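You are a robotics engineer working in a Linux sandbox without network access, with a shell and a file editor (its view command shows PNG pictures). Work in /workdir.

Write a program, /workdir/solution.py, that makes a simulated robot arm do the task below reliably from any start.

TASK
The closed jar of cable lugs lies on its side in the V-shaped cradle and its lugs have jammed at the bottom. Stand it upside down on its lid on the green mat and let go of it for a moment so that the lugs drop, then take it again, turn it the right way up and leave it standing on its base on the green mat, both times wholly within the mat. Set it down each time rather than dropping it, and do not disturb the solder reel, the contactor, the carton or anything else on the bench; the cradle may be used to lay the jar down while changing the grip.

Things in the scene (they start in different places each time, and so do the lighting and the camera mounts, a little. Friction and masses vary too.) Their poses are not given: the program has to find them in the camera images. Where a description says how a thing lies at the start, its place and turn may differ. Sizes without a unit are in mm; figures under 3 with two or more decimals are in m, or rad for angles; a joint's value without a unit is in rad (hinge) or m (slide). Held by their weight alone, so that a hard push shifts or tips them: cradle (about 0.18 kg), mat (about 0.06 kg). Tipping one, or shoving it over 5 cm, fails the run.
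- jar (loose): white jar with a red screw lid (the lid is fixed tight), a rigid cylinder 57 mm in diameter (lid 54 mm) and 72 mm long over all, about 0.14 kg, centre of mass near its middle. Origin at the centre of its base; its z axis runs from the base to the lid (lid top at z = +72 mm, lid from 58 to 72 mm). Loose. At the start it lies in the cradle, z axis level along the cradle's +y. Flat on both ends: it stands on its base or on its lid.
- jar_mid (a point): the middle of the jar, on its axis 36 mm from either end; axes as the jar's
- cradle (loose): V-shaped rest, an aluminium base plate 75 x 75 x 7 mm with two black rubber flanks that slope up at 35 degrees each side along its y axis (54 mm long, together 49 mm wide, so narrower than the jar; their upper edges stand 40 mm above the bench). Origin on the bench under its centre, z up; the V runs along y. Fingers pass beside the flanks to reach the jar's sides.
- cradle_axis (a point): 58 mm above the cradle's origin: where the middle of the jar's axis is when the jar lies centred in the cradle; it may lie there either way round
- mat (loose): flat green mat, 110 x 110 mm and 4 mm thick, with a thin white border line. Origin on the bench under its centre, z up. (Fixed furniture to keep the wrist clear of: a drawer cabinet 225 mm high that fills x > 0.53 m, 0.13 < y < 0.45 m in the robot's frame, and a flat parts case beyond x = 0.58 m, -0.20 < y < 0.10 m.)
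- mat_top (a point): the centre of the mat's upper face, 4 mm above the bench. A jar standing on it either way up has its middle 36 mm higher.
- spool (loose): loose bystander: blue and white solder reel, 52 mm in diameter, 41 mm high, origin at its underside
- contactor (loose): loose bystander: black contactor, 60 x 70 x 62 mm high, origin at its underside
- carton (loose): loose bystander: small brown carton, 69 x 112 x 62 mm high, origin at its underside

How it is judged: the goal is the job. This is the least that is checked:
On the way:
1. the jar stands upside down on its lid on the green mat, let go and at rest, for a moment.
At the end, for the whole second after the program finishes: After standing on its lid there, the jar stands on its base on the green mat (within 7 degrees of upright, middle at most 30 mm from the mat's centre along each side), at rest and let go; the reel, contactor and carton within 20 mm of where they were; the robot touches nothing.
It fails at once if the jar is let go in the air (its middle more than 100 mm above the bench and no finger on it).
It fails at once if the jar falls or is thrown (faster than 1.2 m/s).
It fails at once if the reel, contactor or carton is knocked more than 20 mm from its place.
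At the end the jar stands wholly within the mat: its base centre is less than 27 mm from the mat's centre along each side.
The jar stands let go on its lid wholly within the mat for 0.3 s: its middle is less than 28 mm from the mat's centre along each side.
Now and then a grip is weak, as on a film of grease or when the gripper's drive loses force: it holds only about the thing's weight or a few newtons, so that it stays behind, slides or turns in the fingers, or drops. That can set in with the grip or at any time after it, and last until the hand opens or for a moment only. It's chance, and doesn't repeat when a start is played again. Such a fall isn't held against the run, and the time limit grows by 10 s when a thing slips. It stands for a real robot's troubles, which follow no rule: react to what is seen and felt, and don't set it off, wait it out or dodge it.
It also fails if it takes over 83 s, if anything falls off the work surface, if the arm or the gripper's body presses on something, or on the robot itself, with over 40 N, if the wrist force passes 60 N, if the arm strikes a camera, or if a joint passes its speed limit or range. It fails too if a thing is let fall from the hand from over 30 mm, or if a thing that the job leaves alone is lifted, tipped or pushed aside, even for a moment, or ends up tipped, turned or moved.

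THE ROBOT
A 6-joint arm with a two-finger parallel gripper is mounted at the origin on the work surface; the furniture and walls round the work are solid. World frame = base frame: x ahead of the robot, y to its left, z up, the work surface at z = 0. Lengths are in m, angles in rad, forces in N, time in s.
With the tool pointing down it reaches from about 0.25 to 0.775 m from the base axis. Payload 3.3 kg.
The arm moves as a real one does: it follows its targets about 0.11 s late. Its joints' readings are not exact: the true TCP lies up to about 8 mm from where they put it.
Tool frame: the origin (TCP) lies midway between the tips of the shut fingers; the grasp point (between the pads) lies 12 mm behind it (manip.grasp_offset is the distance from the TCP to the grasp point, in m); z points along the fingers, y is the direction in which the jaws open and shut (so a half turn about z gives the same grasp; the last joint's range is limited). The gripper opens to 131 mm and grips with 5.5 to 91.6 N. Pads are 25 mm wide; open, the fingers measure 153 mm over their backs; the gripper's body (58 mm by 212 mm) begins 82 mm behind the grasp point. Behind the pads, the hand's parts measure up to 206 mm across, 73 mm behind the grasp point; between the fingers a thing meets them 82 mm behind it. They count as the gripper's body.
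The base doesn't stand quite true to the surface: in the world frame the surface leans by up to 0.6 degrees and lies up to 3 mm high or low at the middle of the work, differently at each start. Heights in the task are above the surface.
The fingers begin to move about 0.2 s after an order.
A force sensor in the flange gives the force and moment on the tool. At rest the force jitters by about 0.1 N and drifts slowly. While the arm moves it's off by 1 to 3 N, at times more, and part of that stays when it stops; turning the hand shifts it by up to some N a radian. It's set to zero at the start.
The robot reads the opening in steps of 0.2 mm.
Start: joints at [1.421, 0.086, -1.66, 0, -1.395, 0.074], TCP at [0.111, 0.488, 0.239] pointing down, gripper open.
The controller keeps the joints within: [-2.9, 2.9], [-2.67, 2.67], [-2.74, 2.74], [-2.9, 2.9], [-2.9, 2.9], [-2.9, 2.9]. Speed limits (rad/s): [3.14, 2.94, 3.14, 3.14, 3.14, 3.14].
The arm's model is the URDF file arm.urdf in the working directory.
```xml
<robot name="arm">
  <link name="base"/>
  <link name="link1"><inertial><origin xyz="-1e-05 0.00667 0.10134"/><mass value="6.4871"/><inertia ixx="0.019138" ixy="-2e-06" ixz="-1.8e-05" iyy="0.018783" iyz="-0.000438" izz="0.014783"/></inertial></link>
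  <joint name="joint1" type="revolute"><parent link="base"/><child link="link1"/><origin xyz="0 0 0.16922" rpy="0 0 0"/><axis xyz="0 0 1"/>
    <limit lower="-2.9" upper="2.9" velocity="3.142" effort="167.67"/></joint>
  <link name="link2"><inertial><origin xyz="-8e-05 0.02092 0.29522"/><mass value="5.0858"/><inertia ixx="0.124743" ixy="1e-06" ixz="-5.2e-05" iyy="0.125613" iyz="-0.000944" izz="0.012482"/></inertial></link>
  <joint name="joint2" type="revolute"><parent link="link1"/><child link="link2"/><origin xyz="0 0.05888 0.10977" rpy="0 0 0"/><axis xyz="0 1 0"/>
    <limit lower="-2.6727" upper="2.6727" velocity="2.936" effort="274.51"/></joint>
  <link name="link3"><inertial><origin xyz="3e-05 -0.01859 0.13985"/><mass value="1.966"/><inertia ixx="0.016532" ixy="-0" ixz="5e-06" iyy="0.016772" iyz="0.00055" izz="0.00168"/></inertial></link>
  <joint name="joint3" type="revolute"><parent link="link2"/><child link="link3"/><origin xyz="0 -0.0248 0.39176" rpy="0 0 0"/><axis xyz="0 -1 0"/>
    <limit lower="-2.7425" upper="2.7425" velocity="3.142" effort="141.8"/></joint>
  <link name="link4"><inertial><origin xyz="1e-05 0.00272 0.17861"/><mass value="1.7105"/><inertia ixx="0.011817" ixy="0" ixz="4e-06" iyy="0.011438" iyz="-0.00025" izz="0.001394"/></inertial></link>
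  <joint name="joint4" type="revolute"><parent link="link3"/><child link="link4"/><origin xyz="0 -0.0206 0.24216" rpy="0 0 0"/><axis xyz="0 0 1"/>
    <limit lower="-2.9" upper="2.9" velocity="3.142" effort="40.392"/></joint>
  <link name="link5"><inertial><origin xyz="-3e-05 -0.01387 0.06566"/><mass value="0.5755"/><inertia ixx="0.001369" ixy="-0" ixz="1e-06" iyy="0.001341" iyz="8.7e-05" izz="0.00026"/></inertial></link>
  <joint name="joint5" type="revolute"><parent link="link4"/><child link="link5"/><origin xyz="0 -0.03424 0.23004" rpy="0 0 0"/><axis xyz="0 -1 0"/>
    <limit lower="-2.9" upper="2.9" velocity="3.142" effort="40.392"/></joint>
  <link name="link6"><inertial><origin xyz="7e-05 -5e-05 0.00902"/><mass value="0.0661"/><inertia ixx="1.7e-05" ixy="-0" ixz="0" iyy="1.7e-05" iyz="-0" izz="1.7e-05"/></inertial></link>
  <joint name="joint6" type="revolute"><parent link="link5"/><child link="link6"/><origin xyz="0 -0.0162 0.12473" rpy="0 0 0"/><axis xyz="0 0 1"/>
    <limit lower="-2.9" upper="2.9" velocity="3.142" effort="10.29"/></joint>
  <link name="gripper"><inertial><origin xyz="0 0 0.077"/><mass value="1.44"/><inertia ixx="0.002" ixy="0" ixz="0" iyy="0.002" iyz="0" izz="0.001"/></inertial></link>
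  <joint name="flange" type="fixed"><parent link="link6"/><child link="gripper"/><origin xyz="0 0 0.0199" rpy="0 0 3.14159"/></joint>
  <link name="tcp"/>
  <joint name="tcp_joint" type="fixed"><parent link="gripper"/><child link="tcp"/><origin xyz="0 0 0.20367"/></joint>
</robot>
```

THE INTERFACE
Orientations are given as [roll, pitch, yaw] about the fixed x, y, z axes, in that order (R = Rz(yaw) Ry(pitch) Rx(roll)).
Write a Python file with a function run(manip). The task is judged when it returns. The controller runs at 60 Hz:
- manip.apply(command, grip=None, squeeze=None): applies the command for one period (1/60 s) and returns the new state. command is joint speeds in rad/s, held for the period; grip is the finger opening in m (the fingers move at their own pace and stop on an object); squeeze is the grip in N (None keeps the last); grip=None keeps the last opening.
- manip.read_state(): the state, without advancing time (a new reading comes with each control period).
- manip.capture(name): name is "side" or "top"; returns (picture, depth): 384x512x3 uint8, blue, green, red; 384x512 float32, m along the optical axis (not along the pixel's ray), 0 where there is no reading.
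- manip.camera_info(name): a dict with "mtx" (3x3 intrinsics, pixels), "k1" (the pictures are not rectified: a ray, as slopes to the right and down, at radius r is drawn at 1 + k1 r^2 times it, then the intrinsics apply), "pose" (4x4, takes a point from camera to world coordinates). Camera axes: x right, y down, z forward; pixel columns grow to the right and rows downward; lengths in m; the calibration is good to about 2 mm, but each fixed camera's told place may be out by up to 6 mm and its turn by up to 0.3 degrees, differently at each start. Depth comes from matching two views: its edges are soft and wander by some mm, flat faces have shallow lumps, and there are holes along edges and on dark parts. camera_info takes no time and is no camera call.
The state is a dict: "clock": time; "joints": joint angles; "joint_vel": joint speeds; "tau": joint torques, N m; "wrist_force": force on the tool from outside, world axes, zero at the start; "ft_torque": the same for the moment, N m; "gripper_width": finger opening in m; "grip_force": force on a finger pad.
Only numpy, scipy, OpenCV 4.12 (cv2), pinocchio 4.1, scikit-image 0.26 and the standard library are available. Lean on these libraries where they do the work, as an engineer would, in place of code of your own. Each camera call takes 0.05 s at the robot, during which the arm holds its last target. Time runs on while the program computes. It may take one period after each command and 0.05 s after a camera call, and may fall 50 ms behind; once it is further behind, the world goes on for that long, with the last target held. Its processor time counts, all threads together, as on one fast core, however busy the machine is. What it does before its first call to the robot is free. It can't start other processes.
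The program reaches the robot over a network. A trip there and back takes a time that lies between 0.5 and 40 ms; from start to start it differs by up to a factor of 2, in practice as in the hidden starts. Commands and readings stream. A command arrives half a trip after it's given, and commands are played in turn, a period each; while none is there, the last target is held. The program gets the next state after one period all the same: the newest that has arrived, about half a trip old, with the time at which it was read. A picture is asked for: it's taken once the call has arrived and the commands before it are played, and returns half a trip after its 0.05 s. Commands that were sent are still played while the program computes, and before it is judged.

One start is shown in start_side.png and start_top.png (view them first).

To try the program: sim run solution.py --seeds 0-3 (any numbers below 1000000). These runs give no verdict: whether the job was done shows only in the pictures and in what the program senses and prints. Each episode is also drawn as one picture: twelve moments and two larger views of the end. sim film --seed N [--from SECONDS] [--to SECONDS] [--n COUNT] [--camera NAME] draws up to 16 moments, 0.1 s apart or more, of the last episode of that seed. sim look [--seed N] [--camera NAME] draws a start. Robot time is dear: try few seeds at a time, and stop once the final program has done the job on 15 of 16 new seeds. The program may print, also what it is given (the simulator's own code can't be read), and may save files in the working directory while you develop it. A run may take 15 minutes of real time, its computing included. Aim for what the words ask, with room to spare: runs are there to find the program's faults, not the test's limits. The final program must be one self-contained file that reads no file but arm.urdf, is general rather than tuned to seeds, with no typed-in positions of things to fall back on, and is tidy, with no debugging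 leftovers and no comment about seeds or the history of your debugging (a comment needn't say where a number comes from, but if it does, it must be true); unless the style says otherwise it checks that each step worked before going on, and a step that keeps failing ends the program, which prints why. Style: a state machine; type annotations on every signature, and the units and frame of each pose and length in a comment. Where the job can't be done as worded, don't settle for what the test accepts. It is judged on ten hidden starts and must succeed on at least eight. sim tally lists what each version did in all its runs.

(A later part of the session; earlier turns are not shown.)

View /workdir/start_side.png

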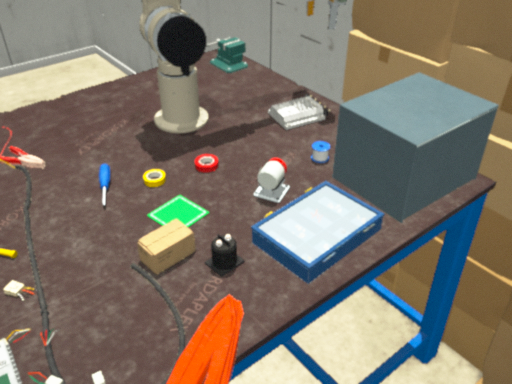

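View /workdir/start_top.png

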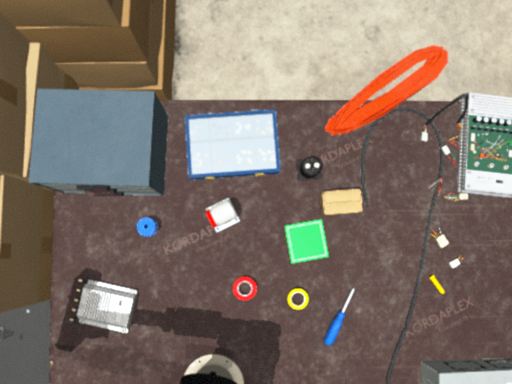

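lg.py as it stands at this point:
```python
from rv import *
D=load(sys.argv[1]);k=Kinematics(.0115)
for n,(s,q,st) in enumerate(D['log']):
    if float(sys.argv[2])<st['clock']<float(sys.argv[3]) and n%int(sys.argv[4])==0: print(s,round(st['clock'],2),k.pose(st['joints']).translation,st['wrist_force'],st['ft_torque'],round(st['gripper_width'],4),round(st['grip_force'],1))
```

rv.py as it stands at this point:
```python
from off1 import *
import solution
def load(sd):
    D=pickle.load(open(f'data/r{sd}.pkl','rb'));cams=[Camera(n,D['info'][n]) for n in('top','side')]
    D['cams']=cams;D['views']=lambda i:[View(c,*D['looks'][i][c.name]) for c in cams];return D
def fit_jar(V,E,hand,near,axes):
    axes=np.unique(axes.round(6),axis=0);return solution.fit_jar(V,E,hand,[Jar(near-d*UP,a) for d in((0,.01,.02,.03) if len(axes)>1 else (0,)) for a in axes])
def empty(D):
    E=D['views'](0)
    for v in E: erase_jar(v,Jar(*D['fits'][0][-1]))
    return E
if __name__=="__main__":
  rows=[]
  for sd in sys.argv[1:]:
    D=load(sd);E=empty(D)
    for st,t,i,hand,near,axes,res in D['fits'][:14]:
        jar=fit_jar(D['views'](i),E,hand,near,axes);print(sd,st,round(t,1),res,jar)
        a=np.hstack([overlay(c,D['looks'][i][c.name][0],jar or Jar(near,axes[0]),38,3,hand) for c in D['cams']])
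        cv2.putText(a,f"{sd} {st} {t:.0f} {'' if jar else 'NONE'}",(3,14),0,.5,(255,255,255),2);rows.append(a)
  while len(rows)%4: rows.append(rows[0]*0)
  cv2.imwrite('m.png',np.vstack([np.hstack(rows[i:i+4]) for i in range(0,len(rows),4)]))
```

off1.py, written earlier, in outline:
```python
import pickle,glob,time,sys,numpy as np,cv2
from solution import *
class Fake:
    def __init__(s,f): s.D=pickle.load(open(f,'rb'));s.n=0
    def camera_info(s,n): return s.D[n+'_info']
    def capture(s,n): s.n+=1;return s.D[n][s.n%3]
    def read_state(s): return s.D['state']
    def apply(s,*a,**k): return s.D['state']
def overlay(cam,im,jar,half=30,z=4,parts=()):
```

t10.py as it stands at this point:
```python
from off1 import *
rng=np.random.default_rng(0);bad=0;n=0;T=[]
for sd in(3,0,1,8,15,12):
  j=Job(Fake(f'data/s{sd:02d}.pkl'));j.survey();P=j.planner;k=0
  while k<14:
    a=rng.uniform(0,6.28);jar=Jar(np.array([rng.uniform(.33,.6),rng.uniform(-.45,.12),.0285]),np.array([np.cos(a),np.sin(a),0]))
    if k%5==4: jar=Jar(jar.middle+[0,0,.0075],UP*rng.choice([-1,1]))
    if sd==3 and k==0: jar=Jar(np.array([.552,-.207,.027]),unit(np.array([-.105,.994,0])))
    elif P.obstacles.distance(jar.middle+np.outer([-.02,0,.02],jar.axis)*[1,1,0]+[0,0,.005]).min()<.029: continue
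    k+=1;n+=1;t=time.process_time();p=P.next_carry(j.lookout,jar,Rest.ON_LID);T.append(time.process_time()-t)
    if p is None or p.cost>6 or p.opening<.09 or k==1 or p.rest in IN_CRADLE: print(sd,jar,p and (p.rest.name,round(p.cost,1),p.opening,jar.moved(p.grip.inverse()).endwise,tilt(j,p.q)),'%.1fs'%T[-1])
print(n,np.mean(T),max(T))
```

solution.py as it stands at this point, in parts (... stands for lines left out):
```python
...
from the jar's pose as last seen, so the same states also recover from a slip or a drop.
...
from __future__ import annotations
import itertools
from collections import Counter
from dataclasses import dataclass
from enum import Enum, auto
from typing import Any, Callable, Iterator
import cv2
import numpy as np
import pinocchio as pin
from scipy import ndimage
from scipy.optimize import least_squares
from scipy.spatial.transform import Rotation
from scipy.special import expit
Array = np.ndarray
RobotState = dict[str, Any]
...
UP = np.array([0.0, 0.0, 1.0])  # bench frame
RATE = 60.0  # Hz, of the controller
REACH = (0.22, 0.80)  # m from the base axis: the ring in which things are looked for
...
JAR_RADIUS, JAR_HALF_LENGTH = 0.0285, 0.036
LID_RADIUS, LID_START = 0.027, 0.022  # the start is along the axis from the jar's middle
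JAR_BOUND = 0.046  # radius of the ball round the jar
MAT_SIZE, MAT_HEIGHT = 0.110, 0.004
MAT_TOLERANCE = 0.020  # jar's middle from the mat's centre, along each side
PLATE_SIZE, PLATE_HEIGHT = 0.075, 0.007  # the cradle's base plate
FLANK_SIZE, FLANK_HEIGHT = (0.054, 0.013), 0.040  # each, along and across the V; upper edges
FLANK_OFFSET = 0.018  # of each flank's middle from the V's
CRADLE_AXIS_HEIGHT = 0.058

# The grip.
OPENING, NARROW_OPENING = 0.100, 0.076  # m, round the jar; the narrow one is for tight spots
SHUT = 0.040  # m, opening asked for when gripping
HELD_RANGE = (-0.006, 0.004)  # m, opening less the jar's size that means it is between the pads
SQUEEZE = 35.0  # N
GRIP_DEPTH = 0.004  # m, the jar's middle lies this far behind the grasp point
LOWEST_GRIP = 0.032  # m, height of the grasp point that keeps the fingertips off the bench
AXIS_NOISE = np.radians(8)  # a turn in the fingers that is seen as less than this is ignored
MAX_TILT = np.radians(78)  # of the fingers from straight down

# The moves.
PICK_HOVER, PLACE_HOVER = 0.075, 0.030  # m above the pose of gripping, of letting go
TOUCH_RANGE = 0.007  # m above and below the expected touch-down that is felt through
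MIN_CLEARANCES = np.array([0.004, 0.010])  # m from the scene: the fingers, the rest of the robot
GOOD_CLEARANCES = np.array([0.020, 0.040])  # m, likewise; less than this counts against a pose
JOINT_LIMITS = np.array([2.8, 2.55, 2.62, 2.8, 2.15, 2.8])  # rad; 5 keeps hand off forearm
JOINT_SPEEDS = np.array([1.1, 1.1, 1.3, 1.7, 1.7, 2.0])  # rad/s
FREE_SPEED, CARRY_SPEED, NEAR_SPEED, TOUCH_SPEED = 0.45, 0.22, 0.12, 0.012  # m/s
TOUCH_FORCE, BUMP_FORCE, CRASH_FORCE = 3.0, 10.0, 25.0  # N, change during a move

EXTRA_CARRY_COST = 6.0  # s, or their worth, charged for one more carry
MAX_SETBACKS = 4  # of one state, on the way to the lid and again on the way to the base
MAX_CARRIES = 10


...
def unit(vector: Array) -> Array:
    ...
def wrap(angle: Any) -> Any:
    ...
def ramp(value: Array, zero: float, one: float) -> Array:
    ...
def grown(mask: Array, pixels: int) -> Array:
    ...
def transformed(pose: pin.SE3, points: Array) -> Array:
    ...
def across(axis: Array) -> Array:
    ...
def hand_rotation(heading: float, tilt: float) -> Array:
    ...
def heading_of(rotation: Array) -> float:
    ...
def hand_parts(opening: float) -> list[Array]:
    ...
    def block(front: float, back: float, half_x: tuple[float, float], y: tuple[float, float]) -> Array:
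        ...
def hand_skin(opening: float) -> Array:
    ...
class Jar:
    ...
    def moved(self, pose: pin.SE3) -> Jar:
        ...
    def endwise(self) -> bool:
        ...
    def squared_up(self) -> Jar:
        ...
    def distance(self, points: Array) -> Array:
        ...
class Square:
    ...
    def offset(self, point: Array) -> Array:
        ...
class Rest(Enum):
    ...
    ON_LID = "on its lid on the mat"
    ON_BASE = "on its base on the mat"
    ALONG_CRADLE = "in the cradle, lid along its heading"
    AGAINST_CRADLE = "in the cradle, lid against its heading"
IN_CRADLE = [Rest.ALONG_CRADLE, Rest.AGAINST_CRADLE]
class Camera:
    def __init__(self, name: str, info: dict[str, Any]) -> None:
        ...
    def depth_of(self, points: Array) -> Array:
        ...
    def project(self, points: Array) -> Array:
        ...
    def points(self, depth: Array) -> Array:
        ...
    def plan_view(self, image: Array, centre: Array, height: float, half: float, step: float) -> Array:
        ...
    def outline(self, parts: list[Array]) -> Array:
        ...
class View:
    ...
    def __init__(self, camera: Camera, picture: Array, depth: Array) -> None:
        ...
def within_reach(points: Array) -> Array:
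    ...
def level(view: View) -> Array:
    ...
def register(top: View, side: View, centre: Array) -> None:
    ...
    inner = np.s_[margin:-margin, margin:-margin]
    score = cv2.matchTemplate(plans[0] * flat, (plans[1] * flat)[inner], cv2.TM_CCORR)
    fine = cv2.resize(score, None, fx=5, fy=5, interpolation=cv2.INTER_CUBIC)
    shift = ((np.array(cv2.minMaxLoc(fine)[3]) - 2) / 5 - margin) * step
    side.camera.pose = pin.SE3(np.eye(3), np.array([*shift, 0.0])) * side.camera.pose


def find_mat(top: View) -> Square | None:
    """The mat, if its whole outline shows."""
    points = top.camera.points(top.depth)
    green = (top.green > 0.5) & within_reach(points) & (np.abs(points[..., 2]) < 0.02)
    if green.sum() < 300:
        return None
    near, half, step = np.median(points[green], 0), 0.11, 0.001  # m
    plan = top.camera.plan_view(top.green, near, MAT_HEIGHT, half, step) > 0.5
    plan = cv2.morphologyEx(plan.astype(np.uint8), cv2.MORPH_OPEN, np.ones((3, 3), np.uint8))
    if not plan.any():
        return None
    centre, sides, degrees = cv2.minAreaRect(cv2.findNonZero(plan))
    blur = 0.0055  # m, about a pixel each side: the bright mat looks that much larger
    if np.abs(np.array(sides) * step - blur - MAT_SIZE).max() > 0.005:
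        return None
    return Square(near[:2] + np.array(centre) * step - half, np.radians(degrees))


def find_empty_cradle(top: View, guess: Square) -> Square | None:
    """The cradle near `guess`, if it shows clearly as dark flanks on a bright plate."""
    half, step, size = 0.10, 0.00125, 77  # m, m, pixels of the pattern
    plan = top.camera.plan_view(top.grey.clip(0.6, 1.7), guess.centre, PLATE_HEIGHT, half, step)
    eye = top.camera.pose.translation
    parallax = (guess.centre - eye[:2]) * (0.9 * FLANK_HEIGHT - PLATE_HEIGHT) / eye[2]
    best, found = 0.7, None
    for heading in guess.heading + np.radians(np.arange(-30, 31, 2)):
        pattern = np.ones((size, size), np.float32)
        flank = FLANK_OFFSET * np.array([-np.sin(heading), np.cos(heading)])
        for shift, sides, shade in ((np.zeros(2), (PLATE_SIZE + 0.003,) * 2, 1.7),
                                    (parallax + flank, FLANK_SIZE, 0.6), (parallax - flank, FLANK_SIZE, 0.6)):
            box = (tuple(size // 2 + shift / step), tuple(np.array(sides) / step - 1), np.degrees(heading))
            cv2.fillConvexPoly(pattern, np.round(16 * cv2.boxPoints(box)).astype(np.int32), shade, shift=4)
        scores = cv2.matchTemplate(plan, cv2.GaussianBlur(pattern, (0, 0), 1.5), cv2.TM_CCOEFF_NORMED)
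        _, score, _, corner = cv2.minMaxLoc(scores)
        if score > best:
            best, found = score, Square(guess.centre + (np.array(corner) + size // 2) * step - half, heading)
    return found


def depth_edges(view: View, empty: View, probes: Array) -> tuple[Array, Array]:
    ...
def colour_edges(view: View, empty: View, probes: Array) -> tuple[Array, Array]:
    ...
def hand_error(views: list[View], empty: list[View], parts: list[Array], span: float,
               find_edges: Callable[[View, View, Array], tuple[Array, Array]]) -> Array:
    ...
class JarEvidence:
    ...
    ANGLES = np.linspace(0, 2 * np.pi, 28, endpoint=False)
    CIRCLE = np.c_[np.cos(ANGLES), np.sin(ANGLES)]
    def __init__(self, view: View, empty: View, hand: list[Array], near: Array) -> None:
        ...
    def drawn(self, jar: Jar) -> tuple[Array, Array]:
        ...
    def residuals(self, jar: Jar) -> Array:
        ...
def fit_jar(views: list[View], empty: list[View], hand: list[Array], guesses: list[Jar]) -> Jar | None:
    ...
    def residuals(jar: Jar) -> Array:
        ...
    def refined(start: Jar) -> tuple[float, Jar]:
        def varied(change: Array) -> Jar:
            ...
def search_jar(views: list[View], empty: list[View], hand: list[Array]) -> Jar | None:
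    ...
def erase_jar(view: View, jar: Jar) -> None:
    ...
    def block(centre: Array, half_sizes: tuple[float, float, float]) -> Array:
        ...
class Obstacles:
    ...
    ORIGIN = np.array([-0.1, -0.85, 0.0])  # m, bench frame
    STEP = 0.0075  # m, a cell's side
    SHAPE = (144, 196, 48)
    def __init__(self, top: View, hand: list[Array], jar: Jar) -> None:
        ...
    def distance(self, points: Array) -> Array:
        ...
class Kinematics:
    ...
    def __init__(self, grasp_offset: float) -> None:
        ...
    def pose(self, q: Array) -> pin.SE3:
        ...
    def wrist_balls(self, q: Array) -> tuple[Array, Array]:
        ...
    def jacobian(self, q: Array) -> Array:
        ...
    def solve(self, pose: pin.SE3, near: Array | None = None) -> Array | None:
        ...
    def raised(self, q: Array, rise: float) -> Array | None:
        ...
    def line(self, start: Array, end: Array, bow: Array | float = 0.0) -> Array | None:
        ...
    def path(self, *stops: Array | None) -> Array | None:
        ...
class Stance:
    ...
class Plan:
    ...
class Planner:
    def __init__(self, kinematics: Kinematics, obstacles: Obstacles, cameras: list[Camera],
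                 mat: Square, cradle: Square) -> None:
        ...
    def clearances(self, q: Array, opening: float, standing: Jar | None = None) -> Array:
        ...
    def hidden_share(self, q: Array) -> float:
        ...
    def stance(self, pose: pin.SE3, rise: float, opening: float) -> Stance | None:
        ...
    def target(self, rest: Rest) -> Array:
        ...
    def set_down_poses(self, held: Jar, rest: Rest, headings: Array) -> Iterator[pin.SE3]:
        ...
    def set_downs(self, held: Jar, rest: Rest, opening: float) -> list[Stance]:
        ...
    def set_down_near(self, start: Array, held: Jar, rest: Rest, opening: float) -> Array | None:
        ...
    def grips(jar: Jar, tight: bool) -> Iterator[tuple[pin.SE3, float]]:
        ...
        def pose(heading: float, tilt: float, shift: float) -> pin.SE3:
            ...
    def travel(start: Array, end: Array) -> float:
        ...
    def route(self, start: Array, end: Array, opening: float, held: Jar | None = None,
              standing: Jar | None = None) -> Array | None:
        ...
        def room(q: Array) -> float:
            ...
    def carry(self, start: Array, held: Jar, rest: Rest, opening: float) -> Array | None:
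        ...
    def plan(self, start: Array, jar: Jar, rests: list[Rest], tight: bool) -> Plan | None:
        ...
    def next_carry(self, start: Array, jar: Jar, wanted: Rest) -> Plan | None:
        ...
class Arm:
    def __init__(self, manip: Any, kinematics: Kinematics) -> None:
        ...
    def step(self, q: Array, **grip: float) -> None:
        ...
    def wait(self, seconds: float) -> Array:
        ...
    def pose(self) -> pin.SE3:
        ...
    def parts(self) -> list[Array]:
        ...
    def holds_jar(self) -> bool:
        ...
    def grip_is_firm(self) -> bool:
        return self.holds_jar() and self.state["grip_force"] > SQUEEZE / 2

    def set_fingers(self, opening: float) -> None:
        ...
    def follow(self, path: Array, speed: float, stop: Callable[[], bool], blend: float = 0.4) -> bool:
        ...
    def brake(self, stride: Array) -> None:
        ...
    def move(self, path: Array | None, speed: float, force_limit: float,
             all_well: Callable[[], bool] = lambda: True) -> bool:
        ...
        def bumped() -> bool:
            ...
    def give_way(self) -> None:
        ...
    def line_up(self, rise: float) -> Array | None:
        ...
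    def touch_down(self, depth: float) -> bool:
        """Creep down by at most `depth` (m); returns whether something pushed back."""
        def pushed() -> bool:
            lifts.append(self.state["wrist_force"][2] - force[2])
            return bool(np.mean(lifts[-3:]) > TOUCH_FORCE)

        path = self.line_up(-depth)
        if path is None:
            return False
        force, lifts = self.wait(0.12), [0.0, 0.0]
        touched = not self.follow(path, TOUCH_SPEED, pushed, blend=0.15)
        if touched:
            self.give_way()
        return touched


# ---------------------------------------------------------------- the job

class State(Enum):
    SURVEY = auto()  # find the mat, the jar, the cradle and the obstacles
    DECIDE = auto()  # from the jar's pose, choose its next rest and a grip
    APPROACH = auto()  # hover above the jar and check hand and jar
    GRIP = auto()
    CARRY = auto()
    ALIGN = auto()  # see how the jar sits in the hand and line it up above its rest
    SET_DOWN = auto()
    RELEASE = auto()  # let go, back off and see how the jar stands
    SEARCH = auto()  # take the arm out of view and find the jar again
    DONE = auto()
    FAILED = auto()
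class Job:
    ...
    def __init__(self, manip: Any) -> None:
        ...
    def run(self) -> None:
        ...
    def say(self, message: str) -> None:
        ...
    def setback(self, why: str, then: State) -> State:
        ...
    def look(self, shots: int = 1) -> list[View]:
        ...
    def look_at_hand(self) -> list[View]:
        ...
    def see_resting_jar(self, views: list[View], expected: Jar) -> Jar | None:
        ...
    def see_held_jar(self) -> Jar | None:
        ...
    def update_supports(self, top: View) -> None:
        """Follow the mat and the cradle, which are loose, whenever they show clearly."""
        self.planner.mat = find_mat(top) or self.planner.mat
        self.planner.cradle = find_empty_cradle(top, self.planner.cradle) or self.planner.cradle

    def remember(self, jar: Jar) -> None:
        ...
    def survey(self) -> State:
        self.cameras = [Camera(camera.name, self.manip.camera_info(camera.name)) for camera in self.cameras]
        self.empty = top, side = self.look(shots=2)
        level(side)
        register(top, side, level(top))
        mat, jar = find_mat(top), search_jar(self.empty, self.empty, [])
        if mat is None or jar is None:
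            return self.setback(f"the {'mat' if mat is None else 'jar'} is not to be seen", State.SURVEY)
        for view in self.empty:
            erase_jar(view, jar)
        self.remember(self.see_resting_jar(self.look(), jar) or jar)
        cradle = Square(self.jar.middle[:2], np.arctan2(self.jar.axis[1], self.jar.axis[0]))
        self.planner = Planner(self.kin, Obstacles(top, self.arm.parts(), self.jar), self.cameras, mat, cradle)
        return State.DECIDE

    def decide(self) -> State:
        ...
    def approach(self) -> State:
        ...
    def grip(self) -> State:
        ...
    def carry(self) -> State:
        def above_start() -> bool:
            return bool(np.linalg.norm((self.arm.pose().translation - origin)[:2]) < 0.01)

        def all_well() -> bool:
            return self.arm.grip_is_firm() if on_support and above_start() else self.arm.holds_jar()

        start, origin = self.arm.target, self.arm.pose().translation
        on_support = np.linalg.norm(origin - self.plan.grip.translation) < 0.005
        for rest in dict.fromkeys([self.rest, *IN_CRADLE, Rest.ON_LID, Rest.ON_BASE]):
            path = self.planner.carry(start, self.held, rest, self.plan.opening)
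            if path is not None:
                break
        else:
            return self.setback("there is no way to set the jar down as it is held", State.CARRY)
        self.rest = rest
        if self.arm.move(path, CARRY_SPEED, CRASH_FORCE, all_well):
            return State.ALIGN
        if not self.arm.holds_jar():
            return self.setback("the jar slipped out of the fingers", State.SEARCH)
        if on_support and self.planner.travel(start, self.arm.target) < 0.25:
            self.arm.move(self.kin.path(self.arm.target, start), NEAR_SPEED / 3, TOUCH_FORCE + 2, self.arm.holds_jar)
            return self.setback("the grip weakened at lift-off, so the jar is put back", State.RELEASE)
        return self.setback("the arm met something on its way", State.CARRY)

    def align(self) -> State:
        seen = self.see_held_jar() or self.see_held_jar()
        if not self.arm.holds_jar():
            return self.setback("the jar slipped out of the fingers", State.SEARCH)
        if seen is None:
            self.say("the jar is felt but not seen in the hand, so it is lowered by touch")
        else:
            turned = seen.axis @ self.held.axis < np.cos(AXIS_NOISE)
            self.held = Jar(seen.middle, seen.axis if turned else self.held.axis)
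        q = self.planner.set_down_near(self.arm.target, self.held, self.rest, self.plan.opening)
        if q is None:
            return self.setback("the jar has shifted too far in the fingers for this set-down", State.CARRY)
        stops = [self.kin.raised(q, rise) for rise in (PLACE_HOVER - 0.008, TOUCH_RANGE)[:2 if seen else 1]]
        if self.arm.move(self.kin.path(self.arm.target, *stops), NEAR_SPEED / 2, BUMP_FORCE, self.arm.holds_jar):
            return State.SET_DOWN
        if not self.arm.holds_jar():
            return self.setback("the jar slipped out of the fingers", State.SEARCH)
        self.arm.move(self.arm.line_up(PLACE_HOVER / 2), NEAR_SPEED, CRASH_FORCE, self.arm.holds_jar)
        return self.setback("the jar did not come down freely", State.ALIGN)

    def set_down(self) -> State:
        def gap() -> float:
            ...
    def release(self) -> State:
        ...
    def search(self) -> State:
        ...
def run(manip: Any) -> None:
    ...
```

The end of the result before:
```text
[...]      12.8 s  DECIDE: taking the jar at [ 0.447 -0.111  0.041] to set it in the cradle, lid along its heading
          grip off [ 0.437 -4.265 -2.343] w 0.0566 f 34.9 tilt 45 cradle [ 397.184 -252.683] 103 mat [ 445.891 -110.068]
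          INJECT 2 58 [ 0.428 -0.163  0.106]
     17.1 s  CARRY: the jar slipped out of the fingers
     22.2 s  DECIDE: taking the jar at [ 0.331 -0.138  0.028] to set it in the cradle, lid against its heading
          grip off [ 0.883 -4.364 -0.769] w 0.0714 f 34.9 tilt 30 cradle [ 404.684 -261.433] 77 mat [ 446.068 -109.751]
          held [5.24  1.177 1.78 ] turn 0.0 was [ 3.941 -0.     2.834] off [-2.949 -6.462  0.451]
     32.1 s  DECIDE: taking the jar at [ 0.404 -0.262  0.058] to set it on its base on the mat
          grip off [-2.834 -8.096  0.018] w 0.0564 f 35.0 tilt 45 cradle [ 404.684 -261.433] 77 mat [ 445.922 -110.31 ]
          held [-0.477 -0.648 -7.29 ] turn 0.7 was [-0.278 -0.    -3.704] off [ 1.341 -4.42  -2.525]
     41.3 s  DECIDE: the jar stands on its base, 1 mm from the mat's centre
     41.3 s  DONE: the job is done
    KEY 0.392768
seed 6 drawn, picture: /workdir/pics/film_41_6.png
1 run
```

```bash
cd /workdir; python3 lg.py 10 17 19.2 4; python3 rv.py 10 | sed -n 6,9p | cut -c1-200; python3 lg.py 11 26.4 27.8 4
```

View /workdir/m.png

```text
CARRY 17.01 [ 0.424 -0.17   0.092] [ 2.68   0.415 -2.093] [-1.062  0.542  0.065] 0.0566 34.8
CARRY 17.07 [ 0.424 -0.169  0.089] [ 3.916  0.052 -1.126] [-1.088  0.453 -0.048] 0.0566 34.8
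CARRY 17.14 [ 0.425 -0.169  0.088] [ 3.544 -0.359 -1.106] [-1.082  0.462 -0.023] 0.0566 34.8
CARRY 17.21 [ 0.425 -0.169  0.088] [ 3.543  0.215 -0.845] [-1.061  0.454 -0.031] 0.0566 34.8
ALIGN 17.49 [ 0.426 -0.168  0.087] [ 3.764 -0.58   0.115] [-0.849  0.39  -0.023] 0.0612 0.0
ALIGN 17.56 [ 0.426 -0.168  0.087] [ 4.053 -0.318  0.177] [-0.865  0.362 -0.062] 0.0618 0.0
ALIGN 17.62 [ 0.426 -0.168  0.087] [ 3.587 -0.316  0.514] [-0.849  0.392 -0.033] 0.062 0.0
ALIGN 17.69 [ 0.426 -0.168  0.086] [ 3.226 -0.127  0.872] [-0.817  0.406 -0.007] 0.062 0.0
ALIGN 17.76 [ 0.426 -0.168  0.085] [ 3.369 -0.485  0.852] [-0.837  0.392 -0.03 ] 0.062 0.0
ALIGN 17.82 [ 0.426 -0.168  0.083] [3.796 0.232 1.231] [-0.845  0.395 -0.031] 0.0593 0.0
ALIGN 17.89 [ 0.426 -0.168  0.081] [-3.855 -7.226 48.678] [ 5.091 -0.304  0.733] 0.0522 39.5
ALIGN 17.96 [ 0.427 -0.168  0.081] [-3.874 -2.949 43.147] [4.971 0.059 0.961] 0.0521 38.8
ALIGN 18.02 [ 0.427 -0.168  0.081] [-2.678 -1.64  33.425] [3.691 0.246 0.804] 0.0521 37.7
ALIGN 18.09 [ 0.427 -0.168  0.081] [ 0.171  1.58  18.44 ] [2.086 0.363 0.548] 0.0521 36.1
ALIGN 18.16 [ 0.427 -0.168  0.081] [ 0.319  1.54  17.672] [2.002 0.356 0.53 ] 0.0521 36.1
ALIGN 18.23 [ 0.427 -0.168  0.081] [ 0.306  1.543 17.7  ] [2.012 0.334 0.515] 0.0521 36.1
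ALIGN 18.29 [ 0.427 -0.168  0.081] [ 0.233  1.499 17.909] [2.007 0.315 0.526] 0.0521 36.1
ALIGN 18.36 [ 0.427 -0.168  0.081] [ 0.703  1.637 16.215] [1.815 0.354 0.515] 0.0521 35.9
ALIGN 18.43 [ 0.427 -0.168  0.081] [ 3.597  0.054 -0.551] [-0.952  0.438 -0.015] 0.0521 34.0
ALIGN 18.49 [ 0.427 -0.169  0.083] [ 3.383 -0.565 -2.086] [-1.105  0.488 -0.016] 0.0519 33.9
ALIGN 18.56 [ 0.427 -0.169  0.086] [ 3.286 -0.812 -1.971] [-1.121  0.445 -0.043] 0.0519 33.8
ALIGN 18.62 [ 0.426 -0.169  0.091] [ 3.572  0.078 -0.976] [-1.001  0.452 -0.017] 0.0519 33.9
ALIGN 18.69 [ 0.426 -0.169  0.094] [ 3.756 -0.186 -0.576] [-1.011  0.453 -0.015] 0.0519 33.9
ALIGN 18.76 [ 0.426 -0.169  0.096] [ 3.685 -0.155 -1.405] [-1.032  0.434 -0.029] 0.0519 33.9
ALIGN 18.82 [ 0.426 -0.169  0.096] [ 3.591 -0.096 -1.462] [-1.07   0.446 -0.029] 0.0519 33.9
ALIGN 18.89 [ 0.426 -0.169  0.096] [ 3.58  -0.403 -1.26 ] [-1.062  0.447 -0.015] 0.0519 33.9
ALIGN 19.18 [ 0.425 -0.168  0.096] [ 3.376 -0.512 -1.328] [-1.059  0.457 -0.027] 0.0519 33.9
10 APPROACH 13.5 (array([ 0.444, -0.32 ,  0.041]), array([-0.002,  0.014, -1.   ])) Jar(middle=array([ 0.444, -0.32 ,  0.041]), axis=array([-0.002,  0.014, -1.   ]))
10 ALIGN 17.5 (array([ 0.423, -0.169,  0.088]), array([ 0.311,  0.95 , -0.003])) Jar(middle=array([ 0.423, -0.169,  0.088]), axis=array([ 0.311,  0.95 , -0.003]))
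10 ALIGN 19.1 (array([ 0.424, -0.17 ,  0.073]), array([ 0.337,  0.941, -0.022])) Jar(middle=array([ 0.424, -0.17 ,  0.073]), axis=array([ 0.337,  0.941, -0.022]))
10 RELEASE 23.0 (array([ 0.426, -0.172,  0.059]), array([ 0.337,  0.941, -0.024])) Jar(middle=array([ 0.426, -0.172,  0.059]), axis=array([ 0.337,  0.941, -0.024]))
CARRY 26.46 [ 0.389 -0.098  0.027] [0.893 2.934 1.149] [ 0.865 -0.313  0.016] 0.0566 19.5
CARRY 26.52 [ 0.389 -0.098  0.027] [0.737 2.702 1.066] [ 0.866 -0.31   0.005] 0.0568 14.6
CARRY 26.59 [ 0.389 -0.098  0.027] [0.564 2.836 1.037] [ 0.86  -0.31   0.009] 0.0568 14.4
CARRY 26.66 [ 0.389 -0.098  0.027] [0.831 2.901 1.024] [ 0.868 -0.303  0.006] 0.0568 14.3
CARRY 26.73 [ 0.389 -0.098  0.027] [1.033 2.909 1.11 ] [ 0.862 -0.304  0.019] 0.0568 14.3
CARRY 26.79 [ 0.389 -0.098  0.027] [0.975 2.686 1.353] [ 0.859 -0.309  0.012] 0.0568 14.3
CARRY 26.86 [ 0.389 -0.098  0.027] [0.759 3.019 1.063] [ 0.869 -0.312  0.005] 0.0568 14.3
CARRY 26.93 [ 0.389 -0.098  0.027] [0.891 2.989 1.021] [ 0.869 -0.299  0.016] 0.0568 14.3
CARRY 26.99 [ 0.389 -0.098  0.027] [0.753 2.923 0.997] [ 0.863 -0.308  0.012] 0.0568 14.3
CARRY 27.06 [ 0.389 -0.098  0.027] [0.824 2.571 1.14 ] [ 0.867 -0.291  0.016] 0.0566 35.0
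CARRY 27.12 [ 0.389 -0.098  0.027] [0.715 2.859 1.076] [ 0.869 -0.29   0.005] 0.0566 35.0
CARRY 27.19 [ 0.389 -0.098  0.027] [ 0.587  2.898 -0.438] [ 1.02  -0.324 -0.015] 0.0566 35.0
CARRY 27.26 [ 0.389 -0.098  0.027] [ 1.07   2.825 -0.43 ] [ 1.082 -0.347  0.006] 0.0566 35.0
RELEASE 27.32 [ 0.389 -0.098  0.027] [ 0.791  2.84  -0.708] [ 1.115 -0.379 -0.009] 0.0566 35.0
RELEASE 27.39 [ 0.389 -0.098  0.027] [ 0.822  2.905 -0.956] [ 1.12  -0.366  0.001] 0.0566 35.0
RELEASE 27.46 [ 0.389 -0.098  0.027] [ 0.746  2.975 -0.596] [ 1.126 -0.362 -0.008] 0.0566 35.0
RELEASE 27.52 [ 0.389 -0.098  0.027] [0.74  2.939 0.843] [ 0.883 -0.294  0.001] 0.0591 0.0
RELEASE 27.59 [ 0.389 -0.098  0.027] [0.556 2.369 0.748] [ 0.886 -0.281  0.   ] 0.0711 0.0
RELEASE 27.66 [ 0.389 -0.098  0.027] [0.703 3.035 0.586] [ 0.893 -0.31   0.005] 0.0857 0.0
RELEASE 27.73 [ 0.389 -0.098  0.027] [0.405 2.633 0.886] [ 0.901 -0.294  0.003] 0.0963 0.0
RELEASE 27.79 [ 0.389 -0.098  0.027] [0.718 2.85  0.624] [ 0.898 -0.29  -0.008] 0.0991 0.0
```

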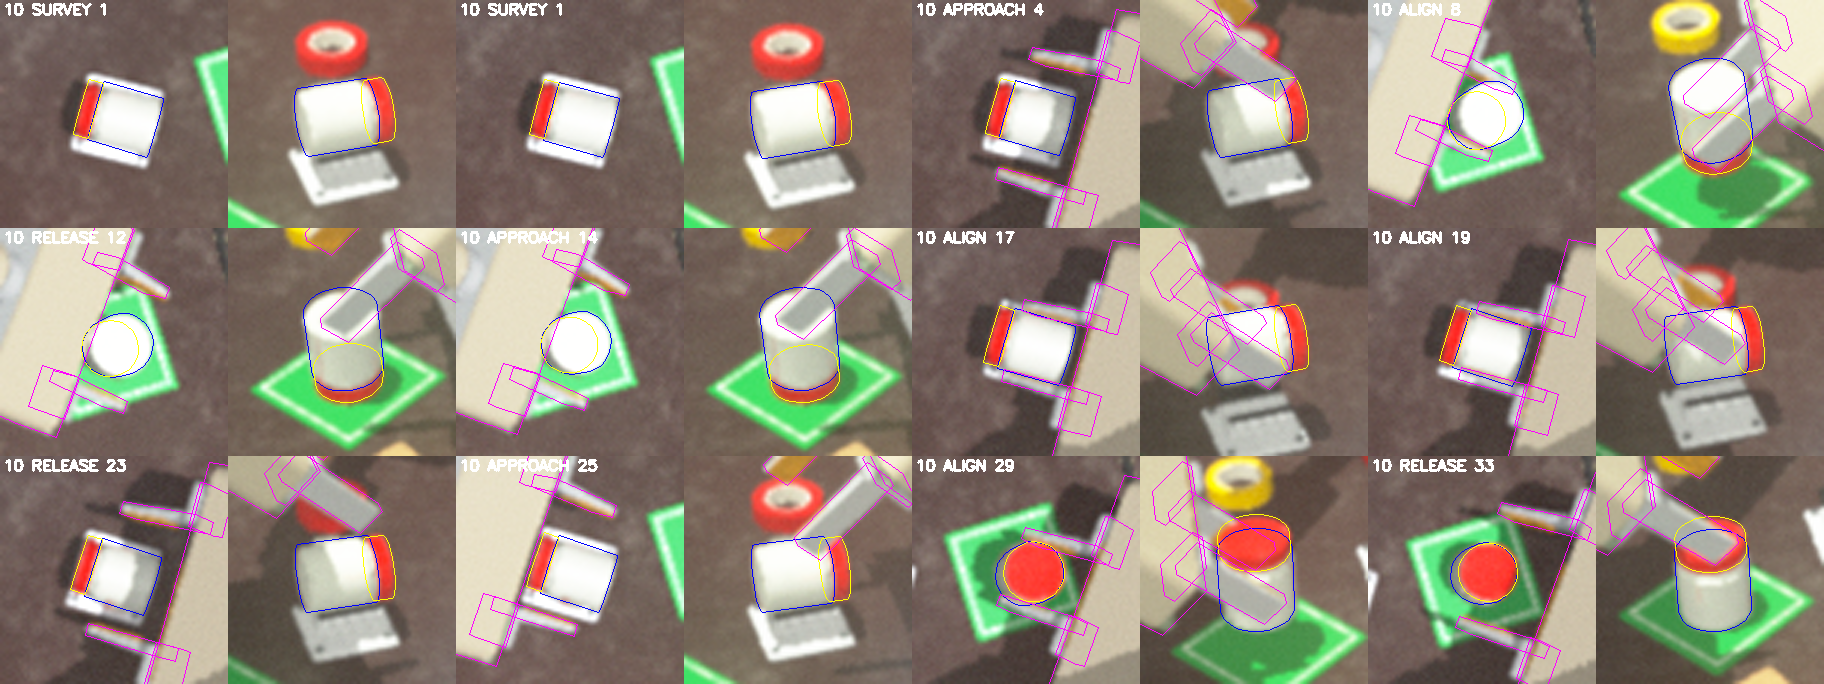

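```bash
cd /workdir; python3 - <<'E'
exec(open('ed.py').read())
rep("SQUEEZE = 35.0","SQUEEZE = 25.0")
rep('self.state["grip_force"] > SQUEEZE / 2','self.state["grip_force"] > 0.75 * SQUEEZE')
rep("PICK_HOVER, PLACE_HOVER = 0.075, 0.030","PICK_HOVER, PLACE_HOVER = 0.075, 0.035")
rep("FREE_SPEED, CARRY_SPEED, NEAR_SPEED, TOUCH_SPEED = 0.45, 0.22, 0.12, 0.012  # m/s","FREE_SPEED, CARRY_SPEED, NEAR_SPEED, LOWER_SPEED, TOUCH_SPEED = 0.45, 0.20, 0.12, 0.035, 0.012  # m/s")
rep("NEAR_SPEED / 2, BUMP_FORCE","LOWER_SPEED, BUMP_FORCE")
rep("NEAR_SPEED / 3, TOUCH_FORCE + 2","LOWER_SPEED, 2 * TOUCH_FORCE")
rep("TOUCH_FORCE, BUMP_FORCE, CRASH_FORCE = 3.0, 10.0, 25.0","TOUCH_FORCE, BUMP_FORCE, CRASH_FORCE = 3.0, 8.0, 25.0")
between("        touched = not self.follow(path, TOUCH","\n\n# ---------------------------------------------------------------- the job",'''        if self.follow(path, TOUCH_SPEED, pushed, blend=0.15):
            return False
        lasting = self.wait(0.1)[2] - force[2] > TOUCH_FORCE  # the sensor is also off for moments in motion
        self.give_way()
        return bool(lasting)
''')
rep("np.arange(-30, 31, 2)","np.arange(-70, 71, 2)")
rep('''def find_mat(top: View) -> Square | None:
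    """The mat, if its whole outline shows."""''','''def find_mat(top: View, tolerance: float = 0.005) -> Square | None:
    """The mat, if an outline of its size to within `tolerance` (m) shows."""''')
rep("MAT_SIZE).max() > 0.005:","MAT_SIZE).max() > tolerance:")
rep("mat, jar = find_mat(top), search_jar(self.empty, self.empty, [])","mat = find_mat(top) or find_mat(top, tolerance=0.02)\n        jar = search_jar(self.empty, self.empty, [])")
rep('''        self.planner.cradle = find_empty_cradle(top, self.planner.cradle) or self.planner.cradle
''','''        cradle = self.planner.cradle
        along, aside = cradle.offset(self.jar.middle)
        if np.hypot(along, aside) > 0.065:
            self.planner.cradle = find_empty_cradle(top, cradle) or cradle
        elif self.jar.axis[2] == 0 and abs(self.jar.middle[2] - CRADLE_AXIS_HEIGHT) < 0.004:
            # The jar hides the cradle, but lies along its V.
            axis = self.jar.axis[:2]
            lying = Square(self.jar.middle[:2] + (cradle.centre - self.jar.middle[:2]) @ axis * axis,
                           np.arctan2(axis[1], axis[0]))
            if abs(aside) > 0.003 or abs(np.sin(lying.heading - cradle.heading)) > 0.12:
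                self.planner.cradle = lying
''')
rep('"""Follow the mat and the cradle, which are loose, whenever they show clearly."""','"""Follow the mat and the cradle, which are loose, as far as they show."""')
save()
E
cat > t11.py <<'E'
from off1 import *
rng=np.random.default_rng(int(sys.argv[1]));n=0;ops=[]
for sd in rng.choice(20,5,replace=False):
  j=Job(Fake(f'data/s{sd:02d}.pkl'));j.survey();P=j.planner;k=0
  while k<8:
    c,m=rng.uniform([.35,-.47],[.59,.10],(2,2));a=np.pi/2+rng.uniform(-.5,.7) if k%3 else rng.uniform(0,6.28)
    d=P.obstacles.distance(np.array([[*c,.07],[*m,.07]]));d0=P.obstacles.field[tuple(np.round((np.array([[*c,.03],[*m,.03]])-Obstacles.ORIGIN)/Obstacles.STEP).astype(int).T)]
    if np.linalg.norm(c-m)<.14 or d0[0]<.06 or d0[1]<.065: continue
    k+=1;P.cradle=Square(c,a);P.mat=Square(m,0.);jar=Jar(np.array([*c,.058]),np.array([np.cos(a),np.sin(a),0]));q=j.lookout;want=Rest.ON_LID;seq=[]
    for _ in range(7):
        p=P.next_carry(q,jar,want)
        if p is None: seq.append('NONE');break
        held=jar.moved(p.grip.inverse());path=P.carry(p.q,held,p.rest,p.opening)
        put=j.kin.raised(path[-1],-PLACE_HOVER);j.remember(held.moved(j.kin.pose(put)));jar=j.jar;q=j.kin.raised(put,PICK_HOVER);seq.append(f'{p.rest.name[:6]}:{p.cost:.0f}')
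        if q is None: seq.append('NORISE');break
        if p.rest is Rest.ON_BASE: break
        if p.rest is Rest.ON_LID: want=Rest.ON_BASE
    ops.append(len(seq))
    if len(seq)!=3 or not seq[-1].startswith('ON_BAS'): print(sd,c,round(np.degrees(a)),m,seq)
print(np.bincount(ops))
E
export OMP_NUM_THREADS=1 OPENBLAS_NUM_THREADS=1; for i in 1 2 3 4; do python3 t11.py $i > t11_$i.log 2>&1 & done; wait; cat t11_?.log
```

```text
18 [0.48  0.082] 167 [ 0.519 -0.159] ['AGAINS:23', 'ON_LID:3', 'AGAINS:3', 'ALONG_:23', 'ON_BAS:3']
18 [0.507 0.052] 133 [ 0.435 -0.232] ['ON_LID:2', 'ALONG_:2', 'AGAINS:2', 'ON_BAS:2']
7 [0.467 0.078] 106 [ 0.385 -0.157] ['ON_LID:2', 'ALONG_:2', 'NONE']
[ 0  0  0 38  1  1]
5 [0.502 0.081] 74 [ 0.514 -0.247] ['ON_LID:2', 'ALONG_:2', 'AGAINS:3', 'ON_BAS:2']
[ 0  0  0 39  1]
3 [0.479 0.064] 107 [ 0.38  -0.233] ['ON_LID:2', 'ALONG_:2', 'AGAINS:16', 'ON_BAS:2']
3 [ 0.539 -0.196] 120 [ 0.356 -0.164] ['ON_LID:14', 'ALONG_:14', 'AGAINS:2', 'ON_BAS:14']
[ 0  0  0 38  2]
16 [0.442 0.06 ] 282 [ 0.536 -0.254] ['AGAINS:6', 'ON_LID:3', 'AGAINS:3', 'ALONG_:6', 'ON_BAS:2']
9 [0.456 0.062] 89 [ 0.472 -0.261] ['ON_LID:2', 'ALONG_:2', 'AGAINS:3', 'ON_BAS:2']
9 [0.52  0.061] 83 [ 0.372 -0.088] ['ON_LID:4', 'ALONG_:4', 'AGAINS:5', 'ON_BAS:4']
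18 [0.421 0.082] 82 [ 0.461 -0.177] ['ON_LID:2', 'ALONG_:2', 'AGAINS:3', 'ON_BAS:2']
18 [ 0.538 -0.146] 96 [ 0.394 -0.197] ['NONE']
[ 0  1  0 35  3  1]
```

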